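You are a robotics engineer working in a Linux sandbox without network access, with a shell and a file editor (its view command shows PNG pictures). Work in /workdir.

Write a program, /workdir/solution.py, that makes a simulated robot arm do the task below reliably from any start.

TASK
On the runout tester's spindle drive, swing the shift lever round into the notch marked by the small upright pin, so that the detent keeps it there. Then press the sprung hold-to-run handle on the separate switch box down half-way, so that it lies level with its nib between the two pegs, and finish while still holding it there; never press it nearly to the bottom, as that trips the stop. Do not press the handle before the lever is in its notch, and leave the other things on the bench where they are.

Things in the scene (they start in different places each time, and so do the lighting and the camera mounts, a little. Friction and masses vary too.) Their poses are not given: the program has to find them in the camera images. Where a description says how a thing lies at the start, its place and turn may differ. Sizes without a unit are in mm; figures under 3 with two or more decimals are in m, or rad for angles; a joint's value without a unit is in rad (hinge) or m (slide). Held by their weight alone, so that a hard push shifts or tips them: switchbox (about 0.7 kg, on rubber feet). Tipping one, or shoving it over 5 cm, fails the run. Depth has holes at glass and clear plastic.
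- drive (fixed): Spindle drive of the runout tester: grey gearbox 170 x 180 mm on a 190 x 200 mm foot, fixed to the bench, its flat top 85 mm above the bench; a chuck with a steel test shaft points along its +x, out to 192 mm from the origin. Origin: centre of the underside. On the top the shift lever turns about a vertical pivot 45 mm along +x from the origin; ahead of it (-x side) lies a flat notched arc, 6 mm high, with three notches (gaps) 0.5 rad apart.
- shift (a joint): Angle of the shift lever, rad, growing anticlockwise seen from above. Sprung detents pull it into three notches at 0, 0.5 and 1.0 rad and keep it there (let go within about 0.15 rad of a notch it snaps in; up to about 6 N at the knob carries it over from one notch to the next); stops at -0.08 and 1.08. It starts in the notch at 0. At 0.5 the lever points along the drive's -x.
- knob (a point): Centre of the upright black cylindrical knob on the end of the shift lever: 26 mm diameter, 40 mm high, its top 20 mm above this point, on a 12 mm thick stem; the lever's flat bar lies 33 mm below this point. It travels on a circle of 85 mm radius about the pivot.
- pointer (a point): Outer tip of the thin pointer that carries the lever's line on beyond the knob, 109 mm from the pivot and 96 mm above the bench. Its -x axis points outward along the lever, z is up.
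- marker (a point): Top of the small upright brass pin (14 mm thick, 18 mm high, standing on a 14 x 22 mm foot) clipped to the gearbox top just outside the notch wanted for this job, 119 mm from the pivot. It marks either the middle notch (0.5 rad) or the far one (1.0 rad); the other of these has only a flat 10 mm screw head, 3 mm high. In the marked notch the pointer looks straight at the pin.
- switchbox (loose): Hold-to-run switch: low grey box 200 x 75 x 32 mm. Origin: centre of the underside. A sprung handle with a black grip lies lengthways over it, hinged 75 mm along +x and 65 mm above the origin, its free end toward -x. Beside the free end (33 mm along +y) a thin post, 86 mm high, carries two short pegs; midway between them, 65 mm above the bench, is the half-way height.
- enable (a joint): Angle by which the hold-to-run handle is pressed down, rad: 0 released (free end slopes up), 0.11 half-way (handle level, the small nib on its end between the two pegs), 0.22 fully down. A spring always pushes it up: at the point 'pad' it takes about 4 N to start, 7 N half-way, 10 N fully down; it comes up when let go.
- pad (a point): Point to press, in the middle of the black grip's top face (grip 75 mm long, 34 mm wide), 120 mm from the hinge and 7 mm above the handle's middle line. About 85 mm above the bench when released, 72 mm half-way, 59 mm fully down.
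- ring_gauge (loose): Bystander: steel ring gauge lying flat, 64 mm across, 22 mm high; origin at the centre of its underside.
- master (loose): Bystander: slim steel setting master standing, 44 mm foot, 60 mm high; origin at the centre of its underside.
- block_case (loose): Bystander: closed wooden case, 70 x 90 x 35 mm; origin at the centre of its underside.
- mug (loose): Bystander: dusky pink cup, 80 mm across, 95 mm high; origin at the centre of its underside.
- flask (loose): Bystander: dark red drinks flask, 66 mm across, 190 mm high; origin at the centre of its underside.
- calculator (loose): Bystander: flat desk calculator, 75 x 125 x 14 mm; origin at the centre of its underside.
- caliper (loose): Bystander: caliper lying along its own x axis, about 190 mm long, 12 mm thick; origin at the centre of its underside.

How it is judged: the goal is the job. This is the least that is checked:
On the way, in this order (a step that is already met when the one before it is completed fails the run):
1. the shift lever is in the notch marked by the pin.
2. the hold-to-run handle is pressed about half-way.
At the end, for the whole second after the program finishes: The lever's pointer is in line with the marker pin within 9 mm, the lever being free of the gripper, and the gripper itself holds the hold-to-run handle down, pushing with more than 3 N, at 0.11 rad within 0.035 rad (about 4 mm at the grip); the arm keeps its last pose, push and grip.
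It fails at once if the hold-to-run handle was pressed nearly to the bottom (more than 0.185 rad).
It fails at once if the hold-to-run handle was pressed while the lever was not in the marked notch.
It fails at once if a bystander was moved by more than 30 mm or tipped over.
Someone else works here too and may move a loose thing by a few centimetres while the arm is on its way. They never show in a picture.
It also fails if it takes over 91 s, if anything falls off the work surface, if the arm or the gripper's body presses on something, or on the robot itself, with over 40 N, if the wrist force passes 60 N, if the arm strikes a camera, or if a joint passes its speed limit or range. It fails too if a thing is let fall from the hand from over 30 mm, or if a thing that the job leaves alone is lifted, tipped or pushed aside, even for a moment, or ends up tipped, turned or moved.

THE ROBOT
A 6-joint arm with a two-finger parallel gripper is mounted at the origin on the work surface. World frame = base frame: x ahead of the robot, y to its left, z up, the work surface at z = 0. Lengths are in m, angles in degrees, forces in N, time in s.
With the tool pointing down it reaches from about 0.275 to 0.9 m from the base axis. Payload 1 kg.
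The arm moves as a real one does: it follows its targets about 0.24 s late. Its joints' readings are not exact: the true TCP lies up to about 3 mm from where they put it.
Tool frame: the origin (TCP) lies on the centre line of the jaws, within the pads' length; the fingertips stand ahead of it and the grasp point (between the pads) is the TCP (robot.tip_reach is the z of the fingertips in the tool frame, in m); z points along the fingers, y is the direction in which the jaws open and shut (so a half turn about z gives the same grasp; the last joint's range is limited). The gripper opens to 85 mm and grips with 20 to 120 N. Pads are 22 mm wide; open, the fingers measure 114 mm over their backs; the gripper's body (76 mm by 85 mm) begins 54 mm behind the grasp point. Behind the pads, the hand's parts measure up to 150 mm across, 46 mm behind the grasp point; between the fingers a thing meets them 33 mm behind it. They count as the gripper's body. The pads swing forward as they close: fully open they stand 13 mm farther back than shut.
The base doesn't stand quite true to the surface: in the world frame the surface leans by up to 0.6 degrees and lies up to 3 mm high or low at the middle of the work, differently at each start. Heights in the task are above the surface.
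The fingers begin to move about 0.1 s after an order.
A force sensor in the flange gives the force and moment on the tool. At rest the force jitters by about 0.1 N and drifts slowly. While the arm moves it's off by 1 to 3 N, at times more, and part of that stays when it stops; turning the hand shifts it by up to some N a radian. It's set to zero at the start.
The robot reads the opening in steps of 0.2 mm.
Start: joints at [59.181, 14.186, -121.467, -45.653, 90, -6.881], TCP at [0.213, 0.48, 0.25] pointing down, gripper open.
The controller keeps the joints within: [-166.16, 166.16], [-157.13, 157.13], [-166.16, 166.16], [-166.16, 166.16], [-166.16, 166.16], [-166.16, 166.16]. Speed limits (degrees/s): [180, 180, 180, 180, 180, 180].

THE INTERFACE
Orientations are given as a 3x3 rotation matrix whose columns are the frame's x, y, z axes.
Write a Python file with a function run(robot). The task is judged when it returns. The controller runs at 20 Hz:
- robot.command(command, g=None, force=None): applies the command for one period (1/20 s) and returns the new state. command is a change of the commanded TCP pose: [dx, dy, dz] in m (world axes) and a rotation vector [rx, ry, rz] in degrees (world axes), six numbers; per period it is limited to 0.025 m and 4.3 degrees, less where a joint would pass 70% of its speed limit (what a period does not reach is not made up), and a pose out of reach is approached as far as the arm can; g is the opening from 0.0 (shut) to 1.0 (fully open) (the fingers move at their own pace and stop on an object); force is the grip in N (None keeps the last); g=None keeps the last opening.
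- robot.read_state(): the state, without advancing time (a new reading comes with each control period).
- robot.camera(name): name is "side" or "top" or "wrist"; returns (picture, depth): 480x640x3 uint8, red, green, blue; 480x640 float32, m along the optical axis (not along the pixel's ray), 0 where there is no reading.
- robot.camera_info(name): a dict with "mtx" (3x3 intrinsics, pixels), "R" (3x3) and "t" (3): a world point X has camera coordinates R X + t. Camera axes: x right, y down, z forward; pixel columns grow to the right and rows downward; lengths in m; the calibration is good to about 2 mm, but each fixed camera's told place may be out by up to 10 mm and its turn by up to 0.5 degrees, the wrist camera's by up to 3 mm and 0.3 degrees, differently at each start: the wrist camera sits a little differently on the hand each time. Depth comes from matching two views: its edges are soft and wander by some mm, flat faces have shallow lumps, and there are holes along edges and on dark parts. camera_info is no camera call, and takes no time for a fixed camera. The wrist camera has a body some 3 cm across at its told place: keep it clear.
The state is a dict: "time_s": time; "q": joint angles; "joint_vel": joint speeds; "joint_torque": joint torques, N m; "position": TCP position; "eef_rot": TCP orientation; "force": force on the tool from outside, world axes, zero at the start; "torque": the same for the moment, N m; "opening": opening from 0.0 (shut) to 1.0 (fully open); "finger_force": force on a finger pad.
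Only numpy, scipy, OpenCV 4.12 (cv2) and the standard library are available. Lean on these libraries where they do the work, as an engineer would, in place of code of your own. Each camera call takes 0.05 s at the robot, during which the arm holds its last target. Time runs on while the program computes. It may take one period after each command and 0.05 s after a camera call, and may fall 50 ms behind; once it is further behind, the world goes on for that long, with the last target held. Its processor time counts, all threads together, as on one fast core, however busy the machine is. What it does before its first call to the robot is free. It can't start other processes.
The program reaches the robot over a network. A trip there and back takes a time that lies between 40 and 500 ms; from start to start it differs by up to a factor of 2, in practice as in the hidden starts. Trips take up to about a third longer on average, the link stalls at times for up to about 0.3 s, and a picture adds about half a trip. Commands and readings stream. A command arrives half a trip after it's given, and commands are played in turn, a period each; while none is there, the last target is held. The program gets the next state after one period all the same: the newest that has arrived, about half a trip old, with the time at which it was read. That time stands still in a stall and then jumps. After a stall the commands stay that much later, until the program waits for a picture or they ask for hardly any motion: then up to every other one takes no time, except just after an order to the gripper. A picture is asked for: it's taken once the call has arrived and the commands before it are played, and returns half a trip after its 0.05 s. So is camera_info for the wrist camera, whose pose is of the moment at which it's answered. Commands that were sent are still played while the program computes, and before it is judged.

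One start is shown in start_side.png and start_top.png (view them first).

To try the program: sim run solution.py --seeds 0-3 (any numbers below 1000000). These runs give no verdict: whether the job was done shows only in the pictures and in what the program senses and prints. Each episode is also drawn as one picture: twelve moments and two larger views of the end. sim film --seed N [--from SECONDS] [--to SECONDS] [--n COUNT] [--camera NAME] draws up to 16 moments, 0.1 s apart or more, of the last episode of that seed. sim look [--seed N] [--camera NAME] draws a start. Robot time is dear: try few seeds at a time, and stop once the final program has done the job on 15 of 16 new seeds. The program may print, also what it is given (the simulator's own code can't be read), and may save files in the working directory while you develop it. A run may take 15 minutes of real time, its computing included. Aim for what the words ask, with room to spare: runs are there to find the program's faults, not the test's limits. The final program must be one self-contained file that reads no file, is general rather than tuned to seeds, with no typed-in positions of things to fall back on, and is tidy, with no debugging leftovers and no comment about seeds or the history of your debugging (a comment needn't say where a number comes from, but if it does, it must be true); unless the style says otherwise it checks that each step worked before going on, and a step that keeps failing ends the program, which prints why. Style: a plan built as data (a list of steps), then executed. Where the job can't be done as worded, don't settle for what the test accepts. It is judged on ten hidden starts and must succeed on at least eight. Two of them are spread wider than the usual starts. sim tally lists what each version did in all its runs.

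View /workdir/start_side.png

View /workdir/start_top.png

```bash
cd /workdir; ls -la; sim --help; sim run --help; sim look --help; nproc; python3 -c "import numpy, scipy, cv2; print(numpy.__version__, scipy.__version__, cv2.__version__)"; python3 -c "import matplotlib"
```

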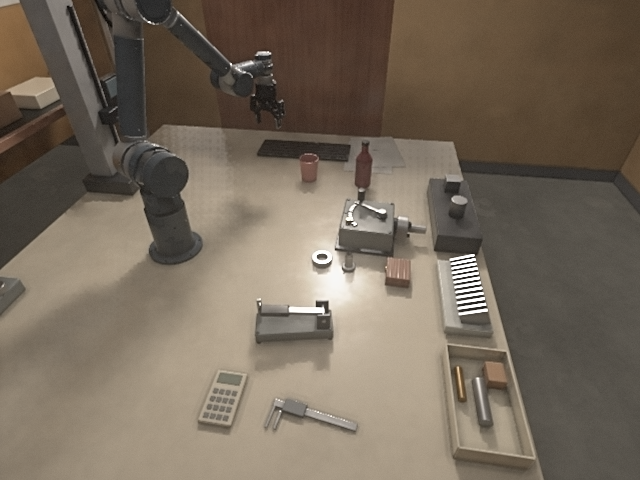

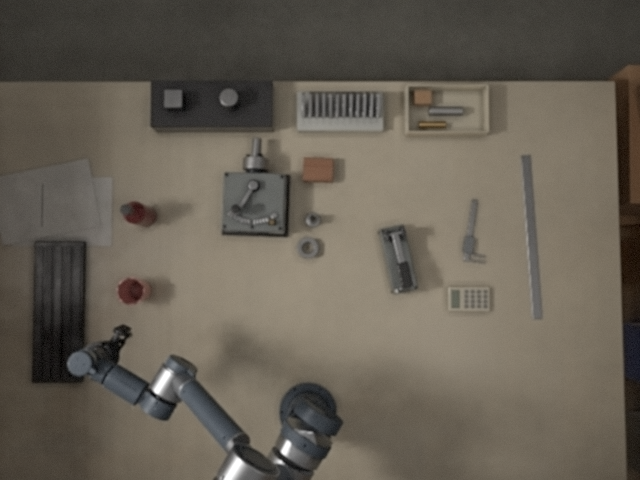

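```text
total 744
drwxr-xr-x  3 agent agent   4096 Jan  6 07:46 .
drwxr-xr-x 23 root  root    4096 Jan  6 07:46 ..
drwxr-xr-x  2 agent agent   4096 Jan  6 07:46 pics
-rw-r--r--  1 agent agent 381857 Jan  1  1970 start_side.png
-rw-r--r--  1 agent agent 362970 Jan  1  1970 start_top.png
usage: sim [-h] {run,look,film,tally} ...

positional arguments:
  {run,look,film,tally}

options:
  -h, --help            show this help message and exit
usage: sim run [-h] [--seeds SEEDS] [--film] program

positional arguments:
  program

options:
  -h, --help     show this help message and exit
  --seeds SEEDS
  --film
usage: sim look [-h] [--seed SEED] [--camera CAMERA]

options:
  -h, --help       show this help message and exit
  --seed SEED
  --camera CAMERA
4
2.3.5 1.16.1 4.12.0
Traceback (most recent call last):
  File "<string>", line 1, in <module>
    import matplotlib
ModuleNotFoundError: No module named 'matplotlib'
```

```bash
cd /workdir; mkdir -p data; cat > grab.py <<'E'
import numpy as np, pickle, time, os
def run(robot):
    d={}
    s=robot.read_state(); print(s, robot.tip_reach, [a for a in dir(robot) if not a.startswith('_')])
    for n in ('top','side','wrist'):
        d[n]=(robot.camera(n),robot.camera_info(n)); print(n,d[n][1],robot.read_state()['time_s'])
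    d['s']=s
    k=len([f for f in os.listdir('data') if f.startswith('g')])
    pickle.dump(d,open('data/g_%d.pkl'%int(abs(d['top'][1]['t'][0])*1e6),'wb'))
E
sim run grab.py --seeds 0-5; ls data pics; sim tally
```

```text
seed 0: ran (3.76 s)
  peaks (forces smoothed over 0.04 s; joint_speed as a share of its limit): {'wrist_N': 0.02, 'joint_speed': 0.0}
  printed:
    {'time_s': 0.0, 'q': array([  59.18067607,   14.18814371, -121.4738425 ,  -45.3024431 ,
             90.00038772,   -6.88348553]), 'joint_vel': array([ 0.04552262, -0.05853647, -0.1158257 , -0.15441603, -0.19515237,
            0.02195722]), 'joint_torque': array([-8.13235832e-04, -2.79066648e+01,  1.56115694e+01, -3.54421990e+00,
           -9.54079912e-03,  1.77567249e-02]), 'position': array([0.21232721, 0.47870332, 0.24908605]), 'eef_rot': array([[ 4.05703359e-01,  9.13999131e-01, -3.22078505e-03],
           [ 9.13983579e-01, -4.05715434e-01, -5.38556839e-03],
           [-6.22912703e-03, -7.58801458e-04, -9.99980311e-01]]), 'force': array([0., 0., 0.]), 'torque': array([-7.26845159e-05, -1.02269436e-03,  6.18638454e-04]), 'finger_force': 0.0, 'opening': 0.9990632318501169} 0.019 ['Unreachable', 'camera', 'camera_info', 'command', 'read_state', 'tip_reach']
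    top {'mtx': array([[579.4913194 ,   0.        , 322.16946091],
           [  0.        , 579.4913194 , 245.80764047],
           [  0.        ,   0.        ,   1.        ]]), 'R': array([[-0.01019735, -0.99993611, -0.0048781 ],
           [-0.99700662,  0.01054113, -0.07659424],
           [ 0.07664077,  0.00408244, -0.99705041]]), 't': array([-0.03379803,  0.51563049,  1.68564498])} 0.4833
    side {'mtx': array([[392.78726261,   0.        , 319.145272  ],
           [  0.        , 392.78726261, 236.1365117 ],
           [  0.        ,   0.        ,   1.        ]]), 'R': array([[ 0.98919527,  0.14650339,  0.00542865],
           [ 0.09455989, -0.60929868, -0.78728238],
           [-0.11203187,  0.77928934, -0.61656871]]), 't': array([-0.49627306,  0.01198627,  1.28812516])} 1.15
    wrist {'mtx': array([[411.02608809,   0.        , 320.82504311],
           [  0.        , 411.02608809, 236.84747664],
           [  0.        ,   0.        ,   1.        ]]), 'R': array([[ 9.14077134e-01, -4.05540342e-01, -1.53744177e-04],
           [-3.89389371e-01, -8.77779075e-01,  2.79069549e-01],
           [-1.13308914e-01, -2.55031227e-01, -9.60270880e-01]]), 't': array([-2.18549507e-04,  4.64643039e-01,  5.22537664e-01])} 2.1833
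seed 1: ran (3.43 s)
  peaks (forces smoothed over 0.04 s; joint_speed as a share of its limit): {'wrist_N': 0.05, 'joint_speed': 0.0}
  printed:
    {'time_s': 0.0, 'q': array([  59.18514426,   14.18872729, -121.85412143,  -45.31022403,
             90.00268295,   -6.8806949 ]), 'joint_vel': array([-0.08232786,  0.04150899, -0.15628145,  0.10047835,  0.14653699,
            0.14740876]), 'joint_torque': array([ -0.22600895, -27.64994139,  11.88084506,  -3.47371644,
             0.03581062,   0.0414474 ]), 'position': array([0.21076845, 0.47618541, 0.24633883]), 'eef_rot': array([[ 0.40564507,  0.91400692, -0.00659023],
           [ 0.9139426 , -0.40569553, -0.01095729],
           [-0.01268866, -0.00157832, -0.99991825]]), 'force': array([0., 0., 0.]), 'torque': array([0.01185361, 0.00790195, 0.00446657]), 'finger_force': 0.0, 'opening': 0.9990632318501169} 0.019 ['Unreachable', 'camera', 'camera_info', 'command', 'read_state', 'tip_reach']
    top {'mtx': array([[579.4913194 ,   0.        , 322.16946091],
           [  0.        , 579.4913194 , 245.80764047],
           [  0.        ,   0.        ,   1.        ]]), 'R': array([[-0.02004772, -0.99978329, -0.00560966],
           [-0.99694023,  0.02041408, -0.07545492],
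           [ 0.07555308,  0.00407979, -0.99713343]]), 't': array([-0.00621902,  0.50651444,  1.70291415])} 0.3833
    side {'mtx': array([[392.78726261,   0.        , 319.145272  ],
           [  0.        , 392.78726261, 236.1365117 ],
           [  0.        ,   0.        ,   1.        ]]), 'R': array([[ 0.99192453,  0.12270593, -0.03207762],
           [ 0.05298593, -0.6307162 , -0.77420254],
           [-0.11523111,  0.76625083, -0.63212456]]), 't': array([-0.49783939,  0.0322985 ,  1.28731449])} 1.0
    wrist {'mtx': array([[411.02608809,   0.        , 320.82504311],
           [  0.        , 411.02608809, 236.84747664],
           [  0.        ,   0.        ,   1.        ]]), 'R': array([[ 0.91409571, -0.40549734, -0.00097364],
           [-0.38838045, -0.87619505,  0.28538195],
           [-0.11657472, -0.26048827, -0.95841337]]), 't': array([3.50955866e-04, 4.60041669e-01, 5.21848377e-01])} 1.95
seed 2: ran (2.93 s)
  peaks (forces smoothed over 0.04 s; joint_speed as a share of its limit): {'wrist_N': 0.07, 'joint_speed': 0.0}
  printed:
    {'time_s': 0.0, 'q': array([  59.18291982,   14.18875665, -121.84931818,  -45.31060071,
             89.99973052,   -6.87986495]), 'joint_vel': array([-0.10755631, -0.05067894,  0.08849418,  0.07961073,  0.01359862,
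           -0.13428629]), 'joint_torque': array([ 3.25960685e-02, -2.79681898e+01,  1.17329413e+01, -3.46796132e+00,
           -4.54155241e-03, -3.20061655e-02]), 'position': array([0.21081619, 0.47620538, 0.24637459]), 'eef_rot': array([[ 0.40569434,  0.9139857 , -0.00650035],
           [ 0.91392188, -0.40574358, -0.01090624],
           [-0.01260562, -0.00151622, -0.9999194 ]]), 'force': array([0., 0., 0.]), 'torque': array([-0.00018197,  0.00172207,  0.0012986 ]), 'finger_force': 0.0, 'opening': 0.9990632318501169} 0.019 ['Unreachable', 'camera', 'camera_info', 'command', 'read_state', 'tip_reach']
    top {'mtx': array([[579.4913194 ,   0.        , 322.16946091],
           [  0.        , 579.4913194 , 245.80764047],
           [  0.        ,   0.        ,   1.        ]]), 'R': array([[ 0.0139391 , -0.99984621,  0.01064182],
           [-0.99625545, -0.01479568, -0.0851831 ],
           [ 0.08532745, -0.00941459, -0.99630848]]), 't': array([-0.04528774,  0.52053644,  1.70578806])} 0.3
    side {'mtx': array([[392.78726261,   0.        , 319.145272  ],
           [  0.        , 392.78726261, 236.1365117 ],
           [  0.        ,   0.        ,   1.        ]]), 'R': array([[ 0.99039654,  0.13722991,  0.01681217],
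           [ 0.10159103, -0.63986692, -0.76174116],
           [-0.09377611,  0.75613377, -0.64766331]]), 't': array([-0.51342603, -0.00337906,  1.28700003])} 0.75
    wrist {'mtx': array([[411.02608809,   0.        , 320.82504311],
           [  0.        , 411.02608809, 236.84747664],
           [  0.        ,   0.        ,   1.        ]]), 'R': array([[ 9.14070421e-01, -4.05554433e-01, -9.31884081e-04],
           [-3.88456564e-01, -8.76189455e-01,  2.85295527e-01],
           [-1.16519373e-01, -2.60418206e-01, -9.58439145e-01]]), 't': array([3.24531591e-04, 4.60100194e-01, 5.21854744e-01])} 1.4917
seed 3: ran (2.58 s)
  peaks (forces smoothed over 0.04 s; joint_speed as a share of its limit): {'wrist_N': 0.03, 'joint_speed': 0.0}
  printed:
    {'time_s': 0.0, 'q': array([  59.17732017,   14.18895172, -121.47569096,  -45.30311653,
             89.99844342,   -6.88124918]), 'joint_vel': array([-0.12268104,  0.06839201,  0.07252135,  0.07033322, -0.07890663,
           -0.08797658]), 'joint_torque': array([ 1.88963387e-01, -2.81379251e+01,  1.55693931e+01, -3.49093144e+00,
            2.54594693e-02, -6.40482746e-03]), 'position': array([0.21235481, 0.4786764 , 0.24906739]), 'eef_rot': array([[ 4.05792442e-01,  9.13959623e-01, -3.20969264e-03],
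           [ 9.13943768e-01, -4.05804481e-01, -5.43248864e-03],
           [-6.26758292e-03, -7.29015752e-04, -9.99980093e-01]]), 'force': array([0., 0., 0.]), 'torque': array([-0.00933169,  0.0014616 ,  0.00711378]), 'finger_force': 0.0, 'opening': 0.9990632318501169} 0.019 ['Unreachable', 'camera', 'camera_info', 'command', 'read_state', 'tip_reach']
    top {'mtx': array([[579.4913194 ,   0.        , 322.16946091],
           [  0.        , 579.4913194 , 245.80764047],
           [  0.        ,   0.        ,   1.        ]]), 'R': array([[ 0.02358878, -0.99970821, -0.00520269],
           [-0.99731863, -0.02317113, -0.0694165 ],
           [ 0.06927569,  0.00682619, -0.9975742 ]]), 't': array([-0.03068826,  0.4911724 ,  1.71178348])} 0.2667
    side {'mtx': array([[392.78726261,   0.        , 319.145272  ],
           [  0.        , 392.78726261, 236.1365117 ],
           [  0.        ,   0.        ,   1.        ]]), 'R': array([[ 0.98993098,  0.14038866,  0.01810185],
           [ 0.10264612, -0.62389983, -0.774734  ],
           [-0.09747012,  0.76879128, -0.63202812]]), 't': array([-0.48839502,  0.00571949,  1.25662845])} 0.6167
    wrist {'mtx': array([[411.02608809,   0.        , 320.82504311],
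           [  0.        , 411.02608809, 236.84747664],
           [  0.        ,   0.        ,   1.        ]]), 'R': array([[ 9.14043890e-01, -4.05615285e-01, -9.00782581e-05],
           [-3.89477600e-01, -8.77739997e-01,  2.79069340e-01],
           [-1.13273855e-01, -2.55046542e-01, -9.60270949e-01]]), 't': array([-2.49611044e-04,  4.64642996e-01,  5.22538387e-01])} 1.1833
seed 4: ran (2.98 s)
  peaks (forces smoothed over 0.04 s; joint_speed as a share of its limit): {'wrist_N': 0.04, 'joint_speed': 0.0}
  printed:
    {'time_s': 0.0, 'q': array([  59.18386467,   14.5177324 , -121.47668274,  -45.30084931,
             90.00165741,   -6.88132287]), 'joint_vel': array([-0.05849323,  0.0514923 , -0.04989753, -0.05280518, -0.14005347,
            0.04851706]), 'joint_torque': array([ -0.17649879, -21.14320186,  15.57877829,  -3.52951513,
            -0.03722615,  -0.02438299]), 'position': array([0.21214029, 0.47845543, 0.24607053]), 'eef_rot': array([[ 0.40565976,  0.91400295, -0.0062259 ],
           [ 0.91394519, -0.40570484, -0.0103809 ],
           [-0.01201405, -0.00147902, -0.99992673]]), 'force': array([0., 0., 0.]), 'torque': array([ 0.00165537, -0.00309609,  0.01448819]), 'finger_force': 0.0, 'opening': 0.9990632318501169} 0.019 ['Unreachable', 'camera', 'camera_info', 'command', 'read_state', 'tip_reach']
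    top {'mtx': array([[579.4913194 ,   0.        , 322.16946091],
           [  0.        , 579.4913194 , 245.80764047],
           [  0.        ,   0.        ,   1.        ]]), 'R': array([[ 0.00934925, -0.99991507, -0.00908013],
           [-0.99674324, -0.00859147, -0.08018164],
           [ 0.08009681,  0.00980019, -0.99673891]]), 't': array([-0.02276019,  0.51194514,  1.70539763])} 0.3333
    side {'mtx': array([[392.78726261,   0.        , 319.145272  ],
           [  0.        , 392.78726261, 236.1365117 ],
           [  0.        ,   0.        ,   1.        ]]), 'R': array([[ 0.98208178,  0.18834481, -0.00645068],
           [ 0.11305518, -0.61619606, -0.7794363 ],
           [-0.15077767,  0.7647409 , -0.62644828]]), 't': array([-0.46125079,  0.00771226,  1.33909541])} 0.7667
    wrist {'mtx': array([[411.02608809,   0.        , 320.82504311],
           [  0.        , 411.02608809, 236.84747664],
           [  0.        ,   0.        ,   1.        ]]), 'R': array([[ 9.14087775e-01, -4.05515482e-01, -8.56413417e-04],
           [-3.88524415e-01, -8.76388598e-01,  2.84590591e-01],
           [-1.16156442e-01, -2.59808043e-01, -9.58648769e-01]]), 't': array([-6.04570007e-06,  4.63004541e-01,  5.22062357e-01])} 1.55
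seed 5: ran (3.53 s)
  peaks (forces smoothed over 0.04 s; joint_speed as a share of its limit): {'wrist_N': 0.07, 'joint_speed': 0.0}
  printed:
    {'time_s': 0.0, 'q': array([  59.18280148,   14.52052995, -121.48885661,  -45.3054162 ,
             90.00186974,   -6.88265293]), 'joint_vel': array([ 0.02649469,  0.24312534, -0.23999467,  0.0948277 ,  0.00347278,
           -0.0210597 ]), 'joint_torque': array([-2.09657294e-02, -2.15040230e+01,  1.58095903e+01, -3.49289313e+00,
           -5.87794163e-02,  2.06658492e-02]), 'position': array([0.21210678, 0.47838194, 0.24597145]), 'eef_rot': array([[ 0.40565438,  0.91400468, -0.0063223 ],
           [ 0.9139452 , -0.40570086, -0.01053482],
           [-0.01219384, -0.00150474, -0.99992452]]), 'force': array([0., 0., 0.]), 'torque': array([-0.0139433 , -0.00490401, -0.00118956]), 'finger_force': 0.0, 'opening': 0.9990632318501169} 0.019 ['Unreachable', 'camera', 'camera_info', 'command', 'read_state', 'tip_reach']
    top {'mtx': array([[579.4913194 ,   0.        , 322.16946091],
           [  0.        , 579.4913194 , 245.80764047],
           [  0.        ,   0.        ,   1.        ]]), 'R': array([[-0.0188846 , -0.99981607,  0.00334667],
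           [-0.99706825,  0.01858424, -0.07422622],
           [ 0.07415037, -0.00473859, -0.99723581]]), 't': array([-0.0274481 ,  0.50162575,  1.69231696])} 0.5083
    side {'mtx': array([[392.78726261,   0.        , 319.145272  ],
           [  0.        , 392.78726261, 236.1365117 ],
           [  0.        ,   0.        ,   1.        ]]), 'R': array([[ 0.99252537,  0.1207725 , -0.01753283],
           [ 0.06061219, -0.61253246, -0.7881181 ],
           [-0.10592243,  0.78116451, -0.61527429]]), 't': array([-0.48493564,  0.0499586 ,  1.28701941])} 1.1167
    wrist {'mtx': array([[411.02608809,   0.        , 320.82504311],
           [  0.        , 411.02608809, 236.84747664],
           [  0.        ,   0.        ,   1.        ]]), 'R': array([[ 9.14078133e-01, -4.05537222e-01, -8.53660841e-04],
           [-3.88551175e-01, -8.76390674e-01,  2.84547659e-01],
           [-1.16142808e-01, -2.59767102e-01, -9.58661515e-01]]), 't': array([-1.91502999e-05,  4.63059248e-01,  5.22057117e-01])} 2.0417
6 run
data:
g_22760.pkl
g_27448.pkl
g_30688.pkl
g_33798.pkl
g_45287.pkl
g_6219.pkl

pics:
version 1, grab.py: 6 runs, on seeds 0-5; peak wrist force 0 N, highest fall 0 mm, largest shift of a thing to be left alone 0 mm
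The program as it stands hasn't run.
```

```bash
cd /workdir; cat > v.py <<'E'
import pickle,glob,numpy as np,cv2
ims=[];hs=[]
def cloud(dep,info):
    K=info['mtx'];v,u=np.mgrid[:480,:640]
    P=np.stack([(u-K[0,2])/K[0,0]*dep,(v-K[1,2])/K[1,1]*dep,dep],-1)
    return (P-info['t'])@info['R']
for f in sorted(glob.glob('data/g_*.pkl')):
    d=pickle.load(open(f,'rb'))
    (im,dep),info=d['top']
    ims.append(im[60:380,80:560,::-1])
    W=cloud(dep,info)
    h=cv2.applyColorMap(np.clip((W[...,2]+.02)/.16*255,0,255).astype('u1'),cv2.COLORMAP_TURBO);h[dep==0]=0
    hs.append(h[60:380,80:560])
    s=d['s'];i=d['wrist'][1];c=-i['R'].T@i['t']
    print(s['eef_rot'].T@(c-s['position']),'\n',s['eef_rot'].T@i['R'].T)
g=lambda a:np.vstack([np.hstack(a[:3]),np.hstack(a[3:6])])
cv2.imwrite('a.png',g(ims));cv2.imwrite('b.png',g(hs))
(im,dep),info=d['side'];W=cloud(dep,info)
h=cv2.applyColorMap(np.clip((W[...,2]+.02)/.16*255,0,255).astype('u1'),cv2.COLORMAP_TURBO);h[dep==0]=0
(im2,dep),info=d['wrist'];W=cloud(dep,info)
h2=cv2.applyColorMap(np.clip((W[...,2]+.02)/.16*255,0,255).astype('u1'),cv2.COLORMAP_TURBO);h2[dep==0]=0
cv2.imwrite('c.png',np.vstack([np.hstack([im[...,::-1],h]),np.hstack([im2[...,::-1],h2])]))
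E
python3 v.py
```

View /workdir/a.png

View /workdir/b.png

View /workdir/c.png

```text
[ 0.06757809  0.00023234 -0.12345844] 
 [[ 1.99994422e-04 -9.61998955e-01 -2.73053054e-01]
 [ 9.99999785e-01  2.17209253e-05  6.55912354e-04]
 [-6.25056034e-04 -2.73053126e-01  9.61998752e-01]]
[ 0.0676698   0.00025632 -0.12357705] 
 [[ 1.71412404e-04 -9.62060268e-01 -2.72836968e-01]
 [ 9.99999772e-01 -1.33127368e-05  6.75201830e-04]
 [-6.53217060e-04 -2.72837022e-01  9.62060046e-01]]
[ 0.06756956  0.00023612 -0.12346953] 
 [[ 2.03105008e-04 -9.62001157e-01 -2.73045294e-01]
 [ 9.99999774e-01  2.05773179e-05  6.71352199e-04]
 [-6.40223052e-04 -2.73045369e-01  9.62000944e-01]]
[ 0.06756092  0.00021937 -0.12344734] 
 [[ 1.87909007e-04 -9.61990596e-01 -2.73082511e-01]
 [ 9.99999799e-01  1.52132369e-05  6.34511444e-04]
 [-6.06239573e-04 -2.73082575e-01  9.61990405e-01]]
[ 0.06752826  0.0002455  -0.12338875] 
 [[ 1.99869109e-04 -9.61959669e-01 -2.73191426e-01]
 [ 9.99999808e-01  3.19303986e-05  6.19175051e-04]
 [-5.86898316e-04 -2.73191498e-01  9.61959490e-01]]
[ 0.06753104  0.00022918 -0.12338772] 
 [[ 2.09484770e-04 -9.61957714e-01 -2.73198303e-01]
 [ 9.99999794e-01  3.55771606e-05  6.41515707e-04]
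 [-6.07391363e-04 -2.73198381e-01  9.61957523e-01]]
```

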